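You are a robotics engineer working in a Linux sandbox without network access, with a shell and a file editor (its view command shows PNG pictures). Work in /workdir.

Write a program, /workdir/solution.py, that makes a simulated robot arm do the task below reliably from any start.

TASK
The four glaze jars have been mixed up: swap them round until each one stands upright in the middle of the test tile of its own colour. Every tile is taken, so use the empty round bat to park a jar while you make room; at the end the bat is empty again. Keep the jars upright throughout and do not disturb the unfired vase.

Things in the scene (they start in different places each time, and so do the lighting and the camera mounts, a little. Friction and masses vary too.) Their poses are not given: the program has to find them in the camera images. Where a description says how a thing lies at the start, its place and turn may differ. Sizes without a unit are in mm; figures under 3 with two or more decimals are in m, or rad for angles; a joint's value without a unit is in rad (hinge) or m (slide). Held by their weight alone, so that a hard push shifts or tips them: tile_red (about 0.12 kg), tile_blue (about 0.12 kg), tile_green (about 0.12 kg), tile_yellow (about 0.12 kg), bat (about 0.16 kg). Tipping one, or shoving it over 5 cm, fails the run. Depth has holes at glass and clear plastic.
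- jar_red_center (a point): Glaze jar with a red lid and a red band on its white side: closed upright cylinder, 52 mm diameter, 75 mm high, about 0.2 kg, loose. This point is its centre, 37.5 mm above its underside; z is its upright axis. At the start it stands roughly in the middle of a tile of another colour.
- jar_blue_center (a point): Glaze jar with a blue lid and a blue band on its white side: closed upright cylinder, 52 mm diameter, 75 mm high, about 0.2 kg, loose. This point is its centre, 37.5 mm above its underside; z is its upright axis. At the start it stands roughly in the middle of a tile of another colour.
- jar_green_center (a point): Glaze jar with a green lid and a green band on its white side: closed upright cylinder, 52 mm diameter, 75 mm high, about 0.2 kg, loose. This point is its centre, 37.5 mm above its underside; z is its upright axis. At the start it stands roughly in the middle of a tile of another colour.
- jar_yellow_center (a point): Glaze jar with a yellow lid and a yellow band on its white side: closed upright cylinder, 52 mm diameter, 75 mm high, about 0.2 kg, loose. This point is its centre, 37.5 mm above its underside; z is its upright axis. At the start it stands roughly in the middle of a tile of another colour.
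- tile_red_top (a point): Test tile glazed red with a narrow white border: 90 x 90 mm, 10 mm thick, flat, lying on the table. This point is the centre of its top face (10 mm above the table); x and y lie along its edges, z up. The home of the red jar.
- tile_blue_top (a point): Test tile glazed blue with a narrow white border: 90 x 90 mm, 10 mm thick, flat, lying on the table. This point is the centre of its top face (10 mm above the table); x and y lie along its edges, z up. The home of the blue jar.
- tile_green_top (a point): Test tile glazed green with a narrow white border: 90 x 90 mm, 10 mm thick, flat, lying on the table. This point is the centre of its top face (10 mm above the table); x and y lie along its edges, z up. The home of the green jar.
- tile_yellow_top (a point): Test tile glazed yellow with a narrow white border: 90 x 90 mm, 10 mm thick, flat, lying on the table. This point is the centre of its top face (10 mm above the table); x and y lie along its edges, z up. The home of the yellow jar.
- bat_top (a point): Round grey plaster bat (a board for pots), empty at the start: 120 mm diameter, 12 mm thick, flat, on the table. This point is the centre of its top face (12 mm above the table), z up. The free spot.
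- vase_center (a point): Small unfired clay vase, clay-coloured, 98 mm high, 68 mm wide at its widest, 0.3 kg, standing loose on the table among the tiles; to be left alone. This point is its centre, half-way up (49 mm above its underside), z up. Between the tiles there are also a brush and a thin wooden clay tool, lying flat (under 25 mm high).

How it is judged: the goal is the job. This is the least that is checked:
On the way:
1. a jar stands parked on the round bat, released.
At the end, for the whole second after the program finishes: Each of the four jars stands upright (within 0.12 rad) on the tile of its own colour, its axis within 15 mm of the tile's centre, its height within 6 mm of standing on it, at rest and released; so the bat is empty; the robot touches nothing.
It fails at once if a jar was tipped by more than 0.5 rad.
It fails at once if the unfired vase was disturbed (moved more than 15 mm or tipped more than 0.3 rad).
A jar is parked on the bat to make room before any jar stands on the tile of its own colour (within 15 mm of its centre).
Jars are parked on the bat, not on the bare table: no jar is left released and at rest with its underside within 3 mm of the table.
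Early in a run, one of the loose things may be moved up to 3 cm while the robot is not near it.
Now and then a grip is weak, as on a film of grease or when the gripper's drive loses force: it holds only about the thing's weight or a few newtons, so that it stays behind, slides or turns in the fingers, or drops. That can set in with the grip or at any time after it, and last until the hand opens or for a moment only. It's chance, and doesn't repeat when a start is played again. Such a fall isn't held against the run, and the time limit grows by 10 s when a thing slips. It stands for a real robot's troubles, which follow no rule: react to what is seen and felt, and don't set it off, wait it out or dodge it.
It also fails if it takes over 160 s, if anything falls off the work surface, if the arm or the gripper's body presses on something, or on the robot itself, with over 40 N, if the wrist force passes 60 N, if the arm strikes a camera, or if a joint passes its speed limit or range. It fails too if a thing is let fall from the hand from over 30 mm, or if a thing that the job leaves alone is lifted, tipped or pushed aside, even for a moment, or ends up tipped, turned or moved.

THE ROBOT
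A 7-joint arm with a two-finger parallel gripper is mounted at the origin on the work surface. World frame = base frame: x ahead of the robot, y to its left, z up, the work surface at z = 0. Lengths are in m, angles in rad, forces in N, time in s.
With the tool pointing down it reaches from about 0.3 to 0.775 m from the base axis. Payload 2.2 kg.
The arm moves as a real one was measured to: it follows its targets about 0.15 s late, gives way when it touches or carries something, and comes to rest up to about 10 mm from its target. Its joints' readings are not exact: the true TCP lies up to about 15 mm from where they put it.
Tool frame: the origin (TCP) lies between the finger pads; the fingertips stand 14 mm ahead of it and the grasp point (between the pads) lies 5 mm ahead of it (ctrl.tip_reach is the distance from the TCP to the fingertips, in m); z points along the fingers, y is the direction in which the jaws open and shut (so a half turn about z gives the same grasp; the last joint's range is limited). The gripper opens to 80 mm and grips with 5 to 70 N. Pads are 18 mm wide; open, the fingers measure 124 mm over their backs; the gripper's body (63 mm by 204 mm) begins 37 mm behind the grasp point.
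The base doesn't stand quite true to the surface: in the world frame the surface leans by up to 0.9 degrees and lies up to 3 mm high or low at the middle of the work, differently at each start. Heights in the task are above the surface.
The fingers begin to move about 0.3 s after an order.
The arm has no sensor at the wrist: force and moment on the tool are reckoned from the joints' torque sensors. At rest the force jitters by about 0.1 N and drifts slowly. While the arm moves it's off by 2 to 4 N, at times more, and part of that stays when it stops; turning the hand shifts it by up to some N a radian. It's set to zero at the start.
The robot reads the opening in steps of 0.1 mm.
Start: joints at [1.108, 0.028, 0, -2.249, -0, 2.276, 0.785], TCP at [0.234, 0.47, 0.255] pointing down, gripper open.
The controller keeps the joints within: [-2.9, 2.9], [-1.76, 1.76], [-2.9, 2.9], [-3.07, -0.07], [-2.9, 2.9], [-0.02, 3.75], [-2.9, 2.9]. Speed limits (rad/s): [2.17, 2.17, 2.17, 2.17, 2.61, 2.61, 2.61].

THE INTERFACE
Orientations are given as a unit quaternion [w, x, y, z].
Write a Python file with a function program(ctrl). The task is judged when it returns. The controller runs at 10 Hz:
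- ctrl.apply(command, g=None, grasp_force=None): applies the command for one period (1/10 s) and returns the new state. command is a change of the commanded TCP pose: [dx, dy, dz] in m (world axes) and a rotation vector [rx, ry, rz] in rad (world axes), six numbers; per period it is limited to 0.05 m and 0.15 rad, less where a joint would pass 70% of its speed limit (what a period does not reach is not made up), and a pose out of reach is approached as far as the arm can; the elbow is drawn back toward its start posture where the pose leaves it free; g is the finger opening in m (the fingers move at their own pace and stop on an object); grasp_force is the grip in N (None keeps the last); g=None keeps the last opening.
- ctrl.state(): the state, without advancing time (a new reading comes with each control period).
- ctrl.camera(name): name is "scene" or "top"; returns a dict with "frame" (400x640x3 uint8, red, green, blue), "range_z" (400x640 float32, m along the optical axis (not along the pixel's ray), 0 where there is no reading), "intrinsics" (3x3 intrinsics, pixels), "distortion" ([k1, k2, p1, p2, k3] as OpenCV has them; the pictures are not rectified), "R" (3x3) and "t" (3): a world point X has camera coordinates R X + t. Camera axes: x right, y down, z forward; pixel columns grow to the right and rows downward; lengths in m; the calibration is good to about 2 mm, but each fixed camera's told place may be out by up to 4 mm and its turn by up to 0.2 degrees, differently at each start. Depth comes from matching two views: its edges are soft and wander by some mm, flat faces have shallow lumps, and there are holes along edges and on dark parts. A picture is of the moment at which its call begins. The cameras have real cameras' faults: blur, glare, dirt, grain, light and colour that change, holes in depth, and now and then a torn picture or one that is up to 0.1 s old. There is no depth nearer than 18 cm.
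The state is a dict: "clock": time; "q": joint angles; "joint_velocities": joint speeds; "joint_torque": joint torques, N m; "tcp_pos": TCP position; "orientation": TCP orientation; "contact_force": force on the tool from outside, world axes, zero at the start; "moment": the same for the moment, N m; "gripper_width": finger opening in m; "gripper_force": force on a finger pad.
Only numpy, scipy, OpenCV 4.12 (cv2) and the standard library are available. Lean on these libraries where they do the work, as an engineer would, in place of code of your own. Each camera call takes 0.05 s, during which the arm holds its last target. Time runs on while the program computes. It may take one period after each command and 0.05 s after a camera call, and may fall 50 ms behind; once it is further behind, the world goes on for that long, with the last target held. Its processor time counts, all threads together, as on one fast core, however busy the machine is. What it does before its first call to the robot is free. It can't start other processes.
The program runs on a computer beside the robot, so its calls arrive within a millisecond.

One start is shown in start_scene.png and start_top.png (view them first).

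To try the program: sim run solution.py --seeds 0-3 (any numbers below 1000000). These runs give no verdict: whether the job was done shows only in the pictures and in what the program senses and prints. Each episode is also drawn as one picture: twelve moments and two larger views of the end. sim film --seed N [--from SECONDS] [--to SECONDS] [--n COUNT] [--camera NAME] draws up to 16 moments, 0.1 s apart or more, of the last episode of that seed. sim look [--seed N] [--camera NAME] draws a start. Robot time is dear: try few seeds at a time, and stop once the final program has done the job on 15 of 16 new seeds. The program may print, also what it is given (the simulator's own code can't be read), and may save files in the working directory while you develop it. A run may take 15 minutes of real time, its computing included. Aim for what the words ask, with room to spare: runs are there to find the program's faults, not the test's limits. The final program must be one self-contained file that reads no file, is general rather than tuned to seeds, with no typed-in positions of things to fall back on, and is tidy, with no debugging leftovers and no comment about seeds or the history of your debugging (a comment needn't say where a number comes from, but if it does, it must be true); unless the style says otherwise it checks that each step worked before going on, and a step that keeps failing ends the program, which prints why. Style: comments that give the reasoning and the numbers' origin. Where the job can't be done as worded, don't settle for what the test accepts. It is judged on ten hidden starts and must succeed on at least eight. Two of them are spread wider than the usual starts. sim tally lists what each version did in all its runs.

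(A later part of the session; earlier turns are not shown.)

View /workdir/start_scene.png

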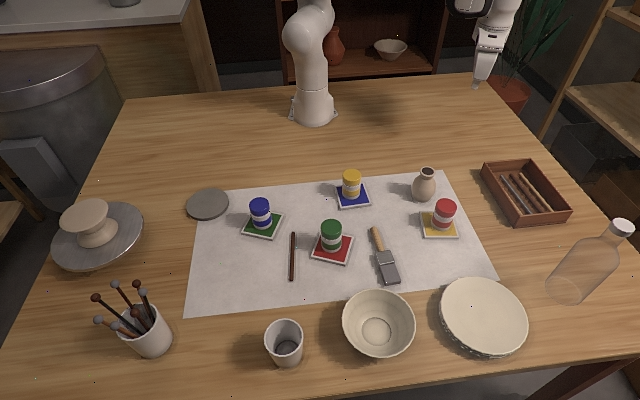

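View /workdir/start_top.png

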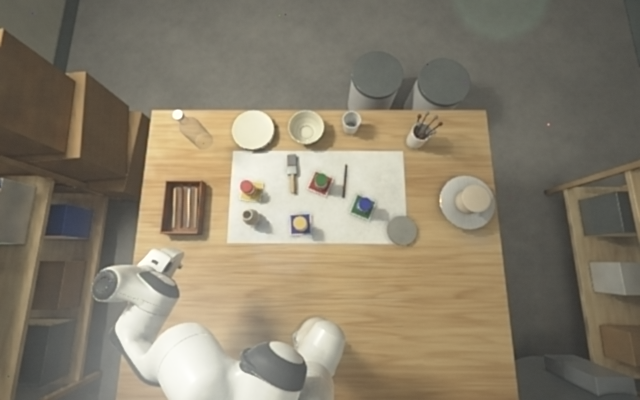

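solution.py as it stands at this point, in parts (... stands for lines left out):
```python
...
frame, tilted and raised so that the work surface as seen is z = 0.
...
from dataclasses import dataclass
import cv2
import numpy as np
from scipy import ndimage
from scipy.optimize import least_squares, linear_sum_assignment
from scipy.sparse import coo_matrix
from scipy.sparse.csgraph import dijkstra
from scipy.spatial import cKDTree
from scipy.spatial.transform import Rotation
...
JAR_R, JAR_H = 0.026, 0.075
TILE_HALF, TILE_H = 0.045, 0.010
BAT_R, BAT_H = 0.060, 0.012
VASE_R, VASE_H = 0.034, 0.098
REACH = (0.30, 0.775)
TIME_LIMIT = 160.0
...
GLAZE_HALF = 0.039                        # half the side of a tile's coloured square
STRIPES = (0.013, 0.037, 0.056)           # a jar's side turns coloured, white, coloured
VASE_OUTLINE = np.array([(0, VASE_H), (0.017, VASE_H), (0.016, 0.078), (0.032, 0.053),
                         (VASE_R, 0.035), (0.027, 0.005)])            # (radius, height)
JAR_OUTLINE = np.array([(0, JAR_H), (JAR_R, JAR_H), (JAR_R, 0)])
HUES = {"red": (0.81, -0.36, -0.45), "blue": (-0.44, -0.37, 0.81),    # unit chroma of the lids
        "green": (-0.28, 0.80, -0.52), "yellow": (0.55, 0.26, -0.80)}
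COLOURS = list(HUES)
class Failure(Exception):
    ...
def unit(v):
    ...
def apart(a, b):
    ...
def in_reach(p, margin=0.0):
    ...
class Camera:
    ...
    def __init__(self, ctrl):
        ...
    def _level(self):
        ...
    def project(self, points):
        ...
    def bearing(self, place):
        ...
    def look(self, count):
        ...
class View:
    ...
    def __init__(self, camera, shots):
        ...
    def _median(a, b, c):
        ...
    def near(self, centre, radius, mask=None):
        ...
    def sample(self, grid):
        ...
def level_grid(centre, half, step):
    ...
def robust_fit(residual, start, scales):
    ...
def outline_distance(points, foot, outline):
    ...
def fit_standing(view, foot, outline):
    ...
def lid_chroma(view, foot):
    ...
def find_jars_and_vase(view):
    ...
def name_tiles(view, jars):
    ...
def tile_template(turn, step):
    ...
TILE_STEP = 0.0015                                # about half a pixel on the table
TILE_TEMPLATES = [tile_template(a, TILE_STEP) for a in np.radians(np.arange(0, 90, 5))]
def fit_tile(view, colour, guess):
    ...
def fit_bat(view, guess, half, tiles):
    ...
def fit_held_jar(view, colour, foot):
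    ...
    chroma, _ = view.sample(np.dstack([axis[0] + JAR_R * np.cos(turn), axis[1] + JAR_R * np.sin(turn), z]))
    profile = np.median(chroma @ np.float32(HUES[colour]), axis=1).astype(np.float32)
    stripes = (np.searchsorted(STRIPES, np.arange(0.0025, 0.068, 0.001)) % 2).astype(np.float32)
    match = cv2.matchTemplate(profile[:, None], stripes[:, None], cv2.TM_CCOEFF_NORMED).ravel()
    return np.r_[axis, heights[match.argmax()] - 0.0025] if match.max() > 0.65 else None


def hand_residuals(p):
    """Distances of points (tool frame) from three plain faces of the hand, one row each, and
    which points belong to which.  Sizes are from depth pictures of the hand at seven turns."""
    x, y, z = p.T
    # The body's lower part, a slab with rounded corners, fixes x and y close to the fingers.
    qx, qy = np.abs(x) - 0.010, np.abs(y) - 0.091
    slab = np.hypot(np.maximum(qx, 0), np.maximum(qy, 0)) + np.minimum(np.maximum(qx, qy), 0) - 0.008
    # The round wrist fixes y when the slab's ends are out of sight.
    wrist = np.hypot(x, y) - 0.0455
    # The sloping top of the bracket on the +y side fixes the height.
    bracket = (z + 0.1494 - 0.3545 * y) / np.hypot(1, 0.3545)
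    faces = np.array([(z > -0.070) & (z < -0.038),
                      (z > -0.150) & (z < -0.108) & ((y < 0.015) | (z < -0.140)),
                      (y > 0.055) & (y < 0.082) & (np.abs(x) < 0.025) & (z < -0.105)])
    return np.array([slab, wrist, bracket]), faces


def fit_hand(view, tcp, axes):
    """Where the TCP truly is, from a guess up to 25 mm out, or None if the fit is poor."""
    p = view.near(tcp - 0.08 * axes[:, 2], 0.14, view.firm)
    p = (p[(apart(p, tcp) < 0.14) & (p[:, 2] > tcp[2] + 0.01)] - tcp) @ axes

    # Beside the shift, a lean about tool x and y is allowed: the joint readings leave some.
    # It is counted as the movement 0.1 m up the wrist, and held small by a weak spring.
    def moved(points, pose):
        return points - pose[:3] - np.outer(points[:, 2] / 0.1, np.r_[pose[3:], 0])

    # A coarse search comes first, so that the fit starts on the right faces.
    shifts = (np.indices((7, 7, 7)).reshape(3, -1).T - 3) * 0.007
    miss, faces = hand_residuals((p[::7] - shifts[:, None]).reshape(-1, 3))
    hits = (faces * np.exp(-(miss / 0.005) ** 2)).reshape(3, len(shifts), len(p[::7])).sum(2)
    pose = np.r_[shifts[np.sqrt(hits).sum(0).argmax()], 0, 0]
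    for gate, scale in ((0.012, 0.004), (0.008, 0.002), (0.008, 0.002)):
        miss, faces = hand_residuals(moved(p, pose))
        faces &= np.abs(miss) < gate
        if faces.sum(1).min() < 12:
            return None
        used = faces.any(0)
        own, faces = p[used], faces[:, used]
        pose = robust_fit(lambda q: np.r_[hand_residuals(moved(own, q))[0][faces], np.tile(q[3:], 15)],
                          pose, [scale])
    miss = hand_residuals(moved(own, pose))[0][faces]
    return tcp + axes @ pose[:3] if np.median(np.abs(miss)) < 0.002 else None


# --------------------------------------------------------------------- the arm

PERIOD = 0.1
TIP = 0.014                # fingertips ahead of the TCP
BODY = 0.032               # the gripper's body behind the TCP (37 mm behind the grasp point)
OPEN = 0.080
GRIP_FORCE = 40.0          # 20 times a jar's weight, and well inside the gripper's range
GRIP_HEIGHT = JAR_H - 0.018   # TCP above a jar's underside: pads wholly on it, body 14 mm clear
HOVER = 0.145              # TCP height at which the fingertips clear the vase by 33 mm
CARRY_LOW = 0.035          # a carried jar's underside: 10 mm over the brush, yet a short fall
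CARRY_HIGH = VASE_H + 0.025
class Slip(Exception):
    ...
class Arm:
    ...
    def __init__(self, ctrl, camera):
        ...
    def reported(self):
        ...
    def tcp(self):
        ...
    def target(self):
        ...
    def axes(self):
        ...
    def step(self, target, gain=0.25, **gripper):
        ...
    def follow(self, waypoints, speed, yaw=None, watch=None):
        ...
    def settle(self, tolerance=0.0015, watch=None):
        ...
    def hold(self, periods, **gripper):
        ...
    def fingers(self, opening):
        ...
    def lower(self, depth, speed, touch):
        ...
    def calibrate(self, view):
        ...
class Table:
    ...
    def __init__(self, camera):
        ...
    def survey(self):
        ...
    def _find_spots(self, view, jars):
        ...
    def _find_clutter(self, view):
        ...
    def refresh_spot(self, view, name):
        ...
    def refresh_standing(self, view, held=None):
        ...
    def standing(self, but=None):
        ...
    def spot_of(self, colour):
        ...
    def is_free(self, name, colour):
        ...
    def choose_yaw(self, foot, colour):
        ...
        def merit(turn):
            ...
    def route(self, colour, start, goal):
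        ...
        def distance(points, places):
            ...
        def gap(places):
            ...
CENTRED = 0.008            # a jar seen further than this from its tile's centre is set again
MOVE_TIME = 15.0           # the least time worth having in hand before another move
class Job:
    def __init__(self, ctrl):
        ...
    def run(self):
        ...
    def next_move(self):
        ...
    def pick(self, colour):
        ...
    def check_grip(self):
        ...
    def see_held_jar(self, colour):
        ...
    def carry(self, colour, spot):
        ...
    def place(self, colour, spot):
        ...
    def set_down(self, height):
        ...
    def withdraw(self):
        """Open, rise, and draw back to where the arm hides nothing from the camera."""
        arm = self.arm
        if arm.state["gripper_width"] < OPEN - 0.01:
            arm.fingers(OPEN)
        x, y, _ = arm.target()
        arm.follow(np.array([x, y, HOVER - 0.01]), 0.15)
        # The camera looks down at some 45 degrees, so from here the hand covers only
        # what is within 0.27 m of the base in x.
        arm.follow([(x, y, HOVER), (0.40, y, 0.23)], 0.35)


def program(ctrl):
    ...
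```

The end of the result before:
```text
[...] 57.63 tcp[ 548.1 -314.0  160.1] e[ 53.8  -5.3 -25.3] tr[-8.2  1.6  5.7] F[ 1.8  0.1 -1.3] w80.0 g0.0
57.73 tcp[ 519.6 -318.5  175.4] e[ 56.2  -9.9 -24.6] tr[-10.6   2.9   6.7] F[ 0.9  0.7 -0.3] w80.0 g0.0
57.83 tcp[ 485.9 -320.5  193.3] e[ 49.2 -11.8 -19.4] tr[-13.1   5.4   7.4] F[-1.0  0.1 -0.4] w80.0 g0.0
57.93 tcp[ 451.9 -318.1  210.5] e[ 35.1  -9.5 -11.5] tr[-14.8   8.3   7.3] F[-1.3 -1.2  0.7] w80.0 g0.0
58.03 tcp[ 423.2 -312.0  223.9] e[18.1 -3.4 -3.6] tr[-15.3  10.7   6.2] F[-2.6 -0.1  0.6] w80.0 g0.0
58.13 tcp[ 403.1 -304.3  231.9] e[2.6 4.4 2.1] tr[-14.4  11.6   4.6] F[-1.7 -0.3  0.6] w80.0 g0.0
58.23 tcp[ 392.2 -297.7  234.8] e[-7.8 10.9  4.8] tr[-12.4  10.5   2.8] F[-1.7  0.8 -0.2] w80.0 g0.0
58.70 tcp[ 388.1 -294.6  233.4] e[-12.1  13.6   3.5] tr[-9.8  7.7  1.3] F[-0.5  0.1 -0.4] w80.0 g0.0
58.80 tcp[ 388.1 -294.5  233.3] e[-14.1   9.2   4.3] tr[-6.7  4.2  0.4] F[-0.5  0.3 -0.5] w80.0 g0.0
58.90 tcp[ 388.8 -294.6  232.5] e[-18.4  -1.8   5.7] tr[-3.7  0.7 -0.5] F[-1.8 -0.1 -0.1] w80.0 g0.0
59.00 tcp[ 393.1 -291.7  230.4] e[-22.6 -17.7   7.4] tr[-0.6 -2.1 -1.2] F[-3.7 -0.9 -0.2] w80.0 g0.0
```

```bash
cd /workdir; cat > rp.py <<'E'
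import pickle,numpy as np,cv2,solution as S
np.set_printoptions(precision=1,suppress=True,linewidth=190,floatmode='fixed')
def load(f):
    d=pickle.load(open(f,'rb'));cam=S.Camera.__new__(S.Camera);vars(cam).update(d['cam'])
    px=np.indices(cam.shape,dtype=float)[::-1].reshape(2,-1).T
    fl=cv2.undistortPoints(px[:,None].copy(),cam.K,cam.distortion)
    cam.rays=(np.dstack([fl.reshape(*cam.shape,2),np.ones(cam.shape)])@cam.R).astype('f4')
    def view(t):
        _,fr,z=min(d['views'],key=lambda v:abs(v[0]-t));Z=np.zeros(cam.shape,'f4');Z[:340,80:560]=z/1e4
        return S.View(cam,[dict(frame=fr,range_z=Z)])
    return d,cam,view
E
cat > h2.py <<'E'
from rp import *
d,cam,view=load('data/r0988030.pkl');ims=[]
H=[e for e in d['ev'] if e[1]=='fit_hand']
for t,n,a,r in [H[i] for i in (1,2,4,7,8,10,11,13)]:
    v=view(t);p=(v.near(r-[0,0,-.04],.16)-r)@a[1];p=p[(abs(p[:,0])<.06)&(abs(p[:,1])<.13)&(p[:,2]<.055)]
    im=np.full((720,480,3),255,'u1')
    for k in(-99,-45,-26,0,26,45,99):cv2.line(im,(240+2*k,0),(240+2*k,720),(255,150,150))
    for k in(-32,0):cv2.line(im,(0,400+2*k),(480,400+2*k),(255,150,150))
    for x,y,z in p:
        cv2.circle(im,(int(240+y*2e3),int(400+z*2e3)),1,0,-1)
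        col=(0,0,255) if -.07<z<-.038 else (0,150,0) if -.15<z<-.108 else (255,0,0) if z>.02 else None
        if col: cv2.circle(im,(int(240+y*2e3),int(600+x*2e3)),1,col,-1)
    cv2.putText(im,f'{t:.1f}',(5,20),0,.7,0);ims.append(im)
cv2.imwrite('m.png',np.vstack([np.hstack(ims[:4]),np.hstack(ims[4:])]))
E
python3 h2.py
```

View /workdir/m.png

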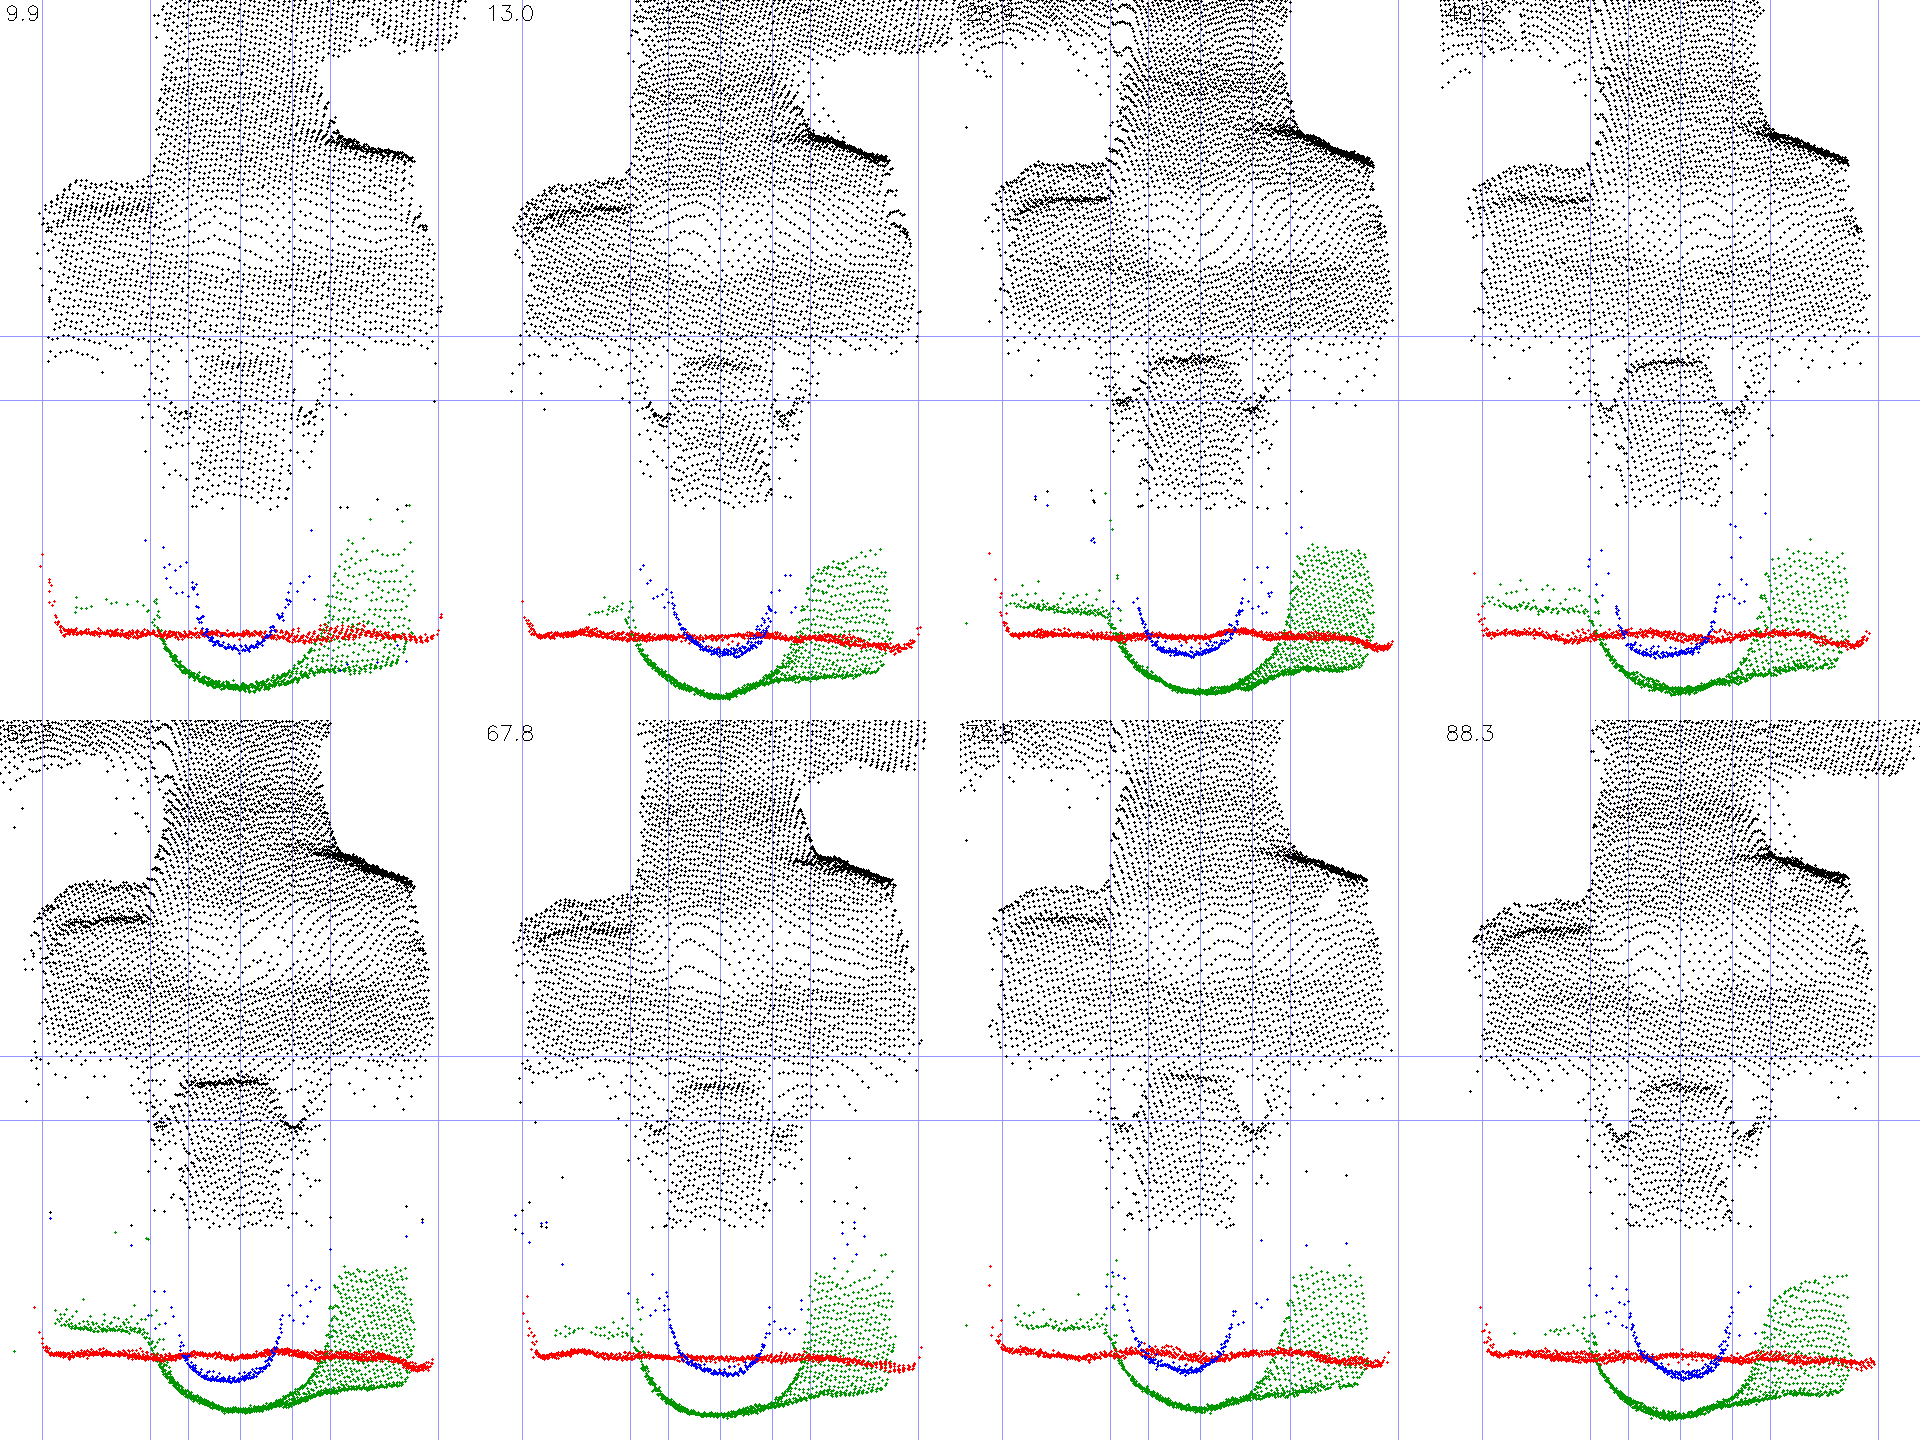

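```bash
cd /workdir; cat > h3.py <<'E'
from rp import *
from solution import *
L=np.load('data/hand.npy');x,y,z=L.T
m=(y<-.055)&(y>-.085)&(z<-.06)&(z>-.15)
for x0 in np.arange(-.03,.035,.005):
    k=m&(x>x0)&(x<x0+.005)
    if k.sum():print(round(x0,3),k.sum(),np.percentile(z[k],[10,50,90])*1e3)
def fit(view,tcp,axes,spring,flat,ends):
    p = view.near(tcp - 0.08 * axes[:, 2], 0.14, view.firm)
    p = (p[(apart(p, tcp) < 0.14) & (p[:, 2] > tcp[2] + 0.01)] - tcp) @ axes
    def res(p):
        r,f=hand_residuals(p);x,y,z=p.T
        if flat: r=np.vstack([r,z+.097]);f=np.vstack([f,(y<-.055)&(y>-.085)&(x>.003)&(x<.018)&(z<-.085)])
        return r,f
    def moved(p,q): return (p-q[:3])@Rotation.from_rotvec(q[3:]*10).as_matrix()
    pose=np.zeros(6)
    for gate,scale in ((0.012, 0.004), (0.008, 0.002), (0.008, 0.002)):
        miss,faces=res(moved(p,pose));faces&=abs(miss)<gate;u=faces.any(0);own,faces=p[u],faces[:,u]
        pose=robust_fit(lambda q:np.r_[res(moved(own,q))[0][faces],np.tile(q[3:],spring)],pose,[scale])
    if ends:
        x,y,z=moved(p,pose).T;k=(z>-.068)&(z<-.036)&(abs(x)<.024)&(abs(y)<.115)
        lo,hi=np.percentile(y[k],[2,98]);pose[1]+=(lo+hi)/2
    return tcp+axes@pose[:3],pose[3:]*573,(hi-lo if ends else 0)
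d,cam,view=load('data/r0988030.pkl')
for opt in((15,0,0),(1,0,0),(1,1,0),(1,1,1),(15,0,1)):
  print(opt);o=[]
  for t,n,a,r in d['ev']:
    if n=='fit_hand':
        J=[e[3] for e in d['ev'] if e[1]=='fit_held_jar' and abs(e[0]-t)<.1]
        if J: h,rot,w=fit(view(t),r,a[1],*opt);o.append(np.r_[(J[0]-h)@a[1]*1e3,rot,w*1e3])
  print(np.array(o).T)
E
python3 h3.py
```

```text
-0.03 5 [-91.9 -89.6 -87.3]
-0.025 255 [-92.4 -82.3 -62.6]
-0.02 627 [-95.2 -80.2 -63.3]
-0.015 151 [-99.7 -96.7 -71.2]
-0.01 362 [-113.9 -103.3  -96.9]
-0.005 172 [-115.6 -109.6  -99.9]
0.0 326 [-112.8 -106.5  -98.7]
0.005 440 [-111.2 -102.0  -96.9]
0.01 403 [-98.5 -94.5 -63.5]
0.015 975 [-94.8 -81.9 -64.3]
0.02 100 [-94.1 -88.5 -77.5]
(15, 0, 0)
[[-2.4 -0.8  1.4 -1.9  2.0  3.9  0.2 -0.6  0.8 -0.3]
 [-1.3  2.6 -4.9  0.5 -6.5 -5.0  0.8 -8.0  2.3 -0.0]
 [54.3 55.8 54.0 56.7 57.3 55.2 57.8 55.2 56.7 58.8]
 [-0.2 -0.3  0.2 -0.5 -0.0  0.2  0.2 -0.0 -0.4  0.2]
 [ 0.9 -0.5 -0.1  0.4  0.2  0.1 -1.0  0.6 -0.9 -0.9]
 [-0.6 -1.3 -0.6 -1.0 -0.5 -0.6 -1.4 -0.6 -1.0 -1.3]
 [ 0.0  0.0  0.0  0.0  0.0  0.0  0.0  0.0  0.0  0.0]]
(1, 0, 0)
[[-2.4 -0.8  1.4 -1.8  1.9  3.9  0.4 -0.8  0.9 -0.1]
 [-5.6  0.4 -3.1 -7.6 -6.8 -3.5  3.0 -8.1 -0.3  2.5]
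 [52.1 54.6 55.0 52.7 57.1 56.0 59.1 55.2 55.4 60.3]
 [-2.1 -1.3  1.0 -3.9 -0.2  0.8  1.2 -0.1 -1.5  1.4]
 [ 0.8 -0.5 -0.1  0.2  0.3  0.1 -1.0  0.7 -0.9 -1.0]
 [-0.7 -1.4 -0.7 -1.1 -0.6 -0.6 -1.5 -0.7 -1.0 -1.4]
 [ 0.0  0.0  0.0  0.0  0.0  0.0  0.0  0.0  0.0  0.0]]
(1, 1, 0)
[[-2.5 -0.7  1.5 -2.0  2.1  4.0  0.3 -0.6  0.9 -0.2]
 [-1.9  1.1 -2.4  0.3 -3.0 -2.8 -0.5 -4.9  0.9 -2.1]
 [54.0 55.0 55.4 56.7 59.3 56.5 57.1 57.0 56.0 57.6]
 [-0.5 -1.0  1.2 -0.6  1.5  1.2 -0.4  1.3 -1.0 -0.7]
 [ 0.9 -0.5 -0.1  0.4  0.2  0.1 -1.1  0.7 -1.0 -1.1]
 [-0.7 -1.3 -0.7 -1.1 -0.7 -0.7 -1.5 -0.8 -1.0 -1.3]
 [ 0.0  0.0  0.0  0.0  0.0  0.0  0.0  0.0  0.0  0.0]]
(1, 1, 1)
[[ -2.5  -0.7   1.5  -2.0   2.1   4.0   0.3  -0.6   0.9  -0.2]
 [ -3.9   1.9  -3.3  -0.8  -2.3  -2.4  -0.3  -3.1   2.3  -2.6]
 [ 54.0  55.0  55.4  56.7  59.3  56.5  57.1  57.0  56.0  57.6]
 [ -0.5  -1.0   1.2  -0.6   1.5   1.2  -0.4   1.3  -1.0  -0.7]
 [  0.9  -0.5  -0.1   0.4   0.2   0.1  -1.1   0.7  -1.0  -1.1]
 [ -0.7  -1.3  -0.7  -1.1  -0.7  -0.7  -1.5  -0.8  -1.0  -1.3]
 [177.3 180.8 178.7 179.4 177.7 180.8 179.0 179.4 179.6 177.6]]
(15, 0, 1)
[[ -2.4  -0.8   1.4  -1.9   2.0   3.9   0.2  -0.6   0.8  -0.3]
 [ -3.6   2.3  -4.5  -0.6  -3.7  -3.2   0.3  -4.6   2.9  -1.9]
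 [ 54.3  55.8  54.0  56.7  57.3  55.2  57.8  55.2  56.7  58.8]
 [ -0.2  -0.3   0.2  -0.5  -0.0   0.2   0.2  -0.0  -0.4   0.2]
 [  0.9  -0.5  -0.1   0.4   0.2   0.1  -1.0   0.6  -0.9  -0.9]
 [ -0.6  -1.3  -0.6  -1.0  -0.5  -0.6  -1.4  -0.6  -1.0  -1.3]
 [177.2 180.1 178.4 179.4 177.8 180.6 178.9 178.9 179.5 177.3]]
```

```bash
cd /workdir; python3 - <<'E'
s=open('solution.py').read()
a=s.index('def hand_residuals');b=s.index('# --------------------------------------------------------------------- the arm')
s=s[:a]+'''def hand_residuals(p):
    """Distances of points (tool frame) from four plain faces of the hand, one row each, and
    which points belong to which.  Sizes are from depth pictures of the hand at seven turns."""
    x, y, z = p.T
    # The body's lower part, a slab with rounded corners, fixes x and y close to the fingers.
    qx, qy = np.abs(x) - 0.010, np.abs(y) - 0.091
    slab = np.hypot(np.maximum(qx, 0), np.maximum(qy, 0)) + np.minimum(np.maximum(qx, qy), 0) - 0.008
    # The round wrist fixes y when the slab's ends are out of sight.
    wrist = np.hypot(x, y) - 0.0455
    # The sloping bracket on the +y side and the flat shoulder on the -y side fix the
    # height and, between them, the sideways lean.
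    bracket = (z + 0.1494 - 0.3545 * y) / np.hypot(1, 0.3545)
    shoulder = z + 0.0975
    faces = np.array([(z > -0.070) & (z < -0.038),
                      (z > -0.150) & (z < -0.108) & ((y < 0.015) | (z < -0.140)),
                      (y > 0.055) & (y < 0.082) & (np.abs(x) < 0.025) & (z < -0.105),
                      (y < -0.055) & (y > -0.085) & (x > 0.003) & (x < 0.018) & (z < -0.085)])
    return np.array([slab, wrist, bracket, shoulder]), faces


def fit_hand(view, tcp, axes):
    """Where the TCP truly is, from a guess up to 25 mm out, or None if the fit is poor."""
    p = view.near(tcp - 0.08 * axes[:, 2], 0.14, view.firm)
    p = (p[(apart(p, tcp) < 0.14) & (p[:, 2] > tcp[2] + 0.01)] - tcp) @ axes

    # The pose is a shift and a turn, as the hand leans up to 2 degrees more than its joints
    # tell.  The turn is counted as movement at 0.1 m, and held small by a weak spring.
    def moved(points, pose):
        return (points - pose[:3]) @ Rotation.from_rotvec(pose[3:] / 0.1).as_matrix()

    # A coarse search comes first, so that the fit starts on the right faces.
    shifts, few = (np.indices((7, 7, 7)).reshape(3, -1).T - 3) * 0.007, p[::7]
    miss, faces = hand_residuals((few - shifts[:, None]).reshape(-1, 3))
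    hits = (faces * np.exp(-(miss / 0.005) ** 2)).reshape(len(faces), len(shifts), len(few)).sum(2)
    pose = np.r_[shifts[np.sqrt(hits).sum(0).argmax()], 0, 0, 0]
    for gate, scale in ((0.012, 0.004), (0.008, 0.002), (0.008, 0.002)):
        miss, faces = hand_residuals(moved(p, pose))
        faces &= np.abs(miss) < gate
        slab, wrist, bracket, shoulder = faces.sum(1)
        if min(slab, wrist) < 50 or bracket + shoulder < 15:
            return None
        used = faces.any(0)
        own, faces = p[used], faces[:, used]
        pose = robust_fit(lambda q: np.r_[hand_residuals(moved(own, q))[0][faces], np.tile(q[3:], 2)],
                          pose, [scale])
    miss = hand_residuals(moved(own, pose))[0][faces]
    return tcp + axes @ pose[:3] if np.median(np.abs(miss)) < 0.002 else None


'''+s[b:]
s=s.replace('''        arm.follow(np.array([x, y, HOVER - 0.01]), 0.15)
''','''        # Slowly while the fingers are round the jar: joint friction swings a quick start 10 mm.
        arm.follow(np.array([x, y, HOVER - 0.025]), 0.06)
''').replace('''        x, y, _ = arm.target()
''','''        x, y, z = arm.target()
''').replace("np.array([x, y, HOVER - 0.025])","np.array([x, y, max(z, HOVER - 0.025)])").replace("[(x, y, HOVER), (0.40","[(x, y, max(z, HOVER)), (0.40")
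open('solution.py','w').write(s)
E
cp solution.py p1.py; OMP_NUM_THREADS=1 python3 t1.py | tail -8 | cut -c1-160;  cat solution.py devtail.py > dev.py; sim run dev.py --seeds 3-6
```

```text
[array([-8.5,  1.9,  0.8]), array([-8.6,  2. ,  0.8]), array([-8.5,  1.9,  0.8]), array([-8.6,  1.9,  0.8]), array([-8.5,  1.9,  0.8])] 0.08191870980000004
[array([-8.5,  2.4,  0.3]), array([-8.5,  2.4,  0.3]), array([-8.5,  2.4,  0.3]), array([-8.5,  2.4,  0.3]), array([-8.5,  2.4,  0.3])] 0.0777896651999999
[array([-9. ,  2.6, -0.4]), array([-9. ,  2.6, -0.4]), array([-9. ,  2.6, -0.4]), array([-9. ,  2.6, -0.4]), array([-9. ,  2.6, -0.4])] 0.06429623739999997
[array([-9.8,  5.9,  0.6]), array([-9.8,  5.8,  0.6]), array([-9.8,  5.8,  0.6]), array([-9.8,  5.9,  0.6]), array([-9.8,  6. ,  0.6])] 0.05778794520000012
[array([-9. ,  2.4,  0.1]), array([-9. ,  2.4,  0.1]), array([-9. ,  2.4,  0.1]), array([-9. ,  2.4,  0.1]), array([-9. ,  2.4,  0.1])] 0.08259594679999971
[array([-8.6,  0.8,  1.8]), array([-8.6,  0.8,  1.8]), array([-8.6,  0.8,  1.8]), array([-8.6,  0.8,  1.8]), array([-8.6,  0.8,  1.8])] 0.08251357579999982
[array([-9.7,  0.8,  1.3]), array([-9.7,  0.8,  1.3]), array([-9.7,  0.8,  1.3]), array([-9.7,  0.8,  1.3]), array([-9.7,  0.8,  1.3])] 0.08533517279999998
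[array([-8.1,  5.4,  0.4]), array([-8.1,  5.4,  0.4]), array([-8.1,  5.4,  0.4]), array([-8.1,  5.4,  0.4]), array([-8.1,  5.4,  0.4])] 0.10227139799999989
seed 3: ran (119.52 s, 2.22 s of it while the program computed)
  peaks (forces smoothed over 0.04 s; joint_speed as a share of its limit): {'wrist_N': 5.24, 'joint_speed': 0.62}
  printed:
      0.7 s: red jar to bat
    DBG landed True 0.0010883366653858077 [ 0.00250476  0.00031578 -0.0567893 ]
     21.6 s: green jar to green
    DBG landed True 0.0009636824791365798 [ 0.00084827  0.00300646 -0.05254651]
     40.3 s: red jar to red
    DBG landed True 0.0021163320832539526 [ 0.00066247  0.00096541 -0.05350383]
     58.4 s: yellow jar to bat
    DBG landed True 0.00023236046666965868 [-0.00010185  0.0022435  -0.05876718]
     78.8 s: blue jar to blue
    DBG landed True 0.00031487289144623877 [ 1.05192034e-04  7.58671690e-05 -5.72773158e-02]
     97.6 s: yellow jar to yellow
    DBG landed True 0.0016775255428591405 [-0.0002657  -0.00051426 -0.05257682]
    red jar stands 0 mm from its tile's centre
    blue jar stands 1 mm from its tile's centre
    green jar stands 2 mm from its tile's centre
    yellow jar stands 1 mm from its tile's centre
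    log data/r0580346.pkl
seed 4: ran (117.85 s, 2.4 s of it while the program computed)
  peaks (forces smoothed over 0.04 s; joint_speed as a share of its limit): {'wrist_N': 6.16, 'joint_speed': 0.68}
  printed:
      0.8 s: blue jar to bat
    DBG landed True 0.001358305526829525 [ 0.00208898  0.00329843 -0.0578922 ]
     18.0 s: yellow jar to yellow
    DBG landed True 0.00046280557054292383 [ 0.00061575  0.00354092 -0.05623294]
     36.9 s: blue jar to blue
    DBG landed True 0.0012106387509020575 [ 0.00259584  0.00016307 -0.05504487]
     54.6 s: red jar to bat
    DBG landed False -0.0004921002687140429 [ 0.00210878  0.00145226 -0.05795456]
     73.8 s: green jar to green
    DBG landed True -0.0006945887813475365 [-0.001023    0.00295848 -0.05603259]
     96.8 s: red jar to red
    DBG landed True 0.00024362543340010652 [ 1.61856747e-03  4.37419622e-05 -5.96547446e-02]
    red jar stands 1 mm from its tile's centre
    blue jar stands 2 mm from its tile's centre
    green jar stands 1 mm from its tile's centre
    yellow jar stands 2 mm from its tile's centre
    log data/r0849662.pkl
seed 5: ran (97.75 s, 1.95 s of it while the program computed)
  peaks (forces smoothed over 0.04 s; joint_speed as a share of its limit): {'wrist_N': 5.46, 'joint_speed': 0.61}
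  printed:
      0.8 s: blue jar to bat
    DBG landed True -0.0003495951098561774 [-0.00202022 -0.0001658  -0.05848603]
     20.4 s: yellow jar to yellow
    DBG landed True 0.0024128931348438108 [ 0.00039377  0.00121857 -0.05419085]
     44.5 s: red jar to red
    DBG landed True 4.846079534563154e-05 [ 0.00119082  0.00165283 -0.05557129]
     62.1 s: green jar to green
    DBG landed True 0.0004961394802501466 [ 0.00187589  0.00155564 -0.05480993]
     79.0 s: blue jar to blue
    DBG landed True 0.00022426116192851044 [-6.33393403e-06  8.77483235e-04 -5.76036525e-02]
    red jar stands 1 mm from its tile's centre
    blue jar stands 2 mm from its tile's centre
    green jar stands 1 mm from its tile's centre
    yellow jar stands 1 mm from its tile's centre
    log data/r0644941.pkl
seed 6: ran (99.97 s, 2.12 s of it while the program computed)
  peaks (forces smoothed over 0.04 s; joint_speed as a share of its limit): {'wrist_N': 6.38, 'joint_speed': 0.65}
  printed:
      0.8 s: blue jar to bat
    DBG landed True -0.0006538931007958222 [ 0.00100562  0.0015532  -0.0569424 ]
     20.4 s: green jar to green
    DBG landed True 0.0011727443149213718 [ 0.00066613  0.00250528 -0.05631047]
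     39.2 s: red jar to red
    DBG landed True 0.0018645025658520307 [ 0.00157984  0.00134946 -0.05507623]
     61.1 s: yellow jar to yellow
    DBG landed True 0.0006681278276415587 [ 0.00335396 -0.00023881 -0.05643897]
     80.4 s: blue jar to blue
    DBG landed True 0.0007329022156275598 [ 0.00553195  0.00032182 -0.05650854]
    red jar stands 1 mm from its tile's centre
    blue jar stands 1 mm from its tile's centre
    green jar stands 1 mm from its tile's centre
    yellow jar stands 2 mm from its tile's centre
    log data/r0897876.pkl
seed 3 drawn, picture: /workdir/pics/film_16_3.png
seed 4 drawn, picture: /workdir/pics/film_16_4.png
seed 5 drawn, picture: /workdir/pics/film_16_5.png
seed 6 drawn, picture: /workdir/pics/film_16_6.png
4 run
```

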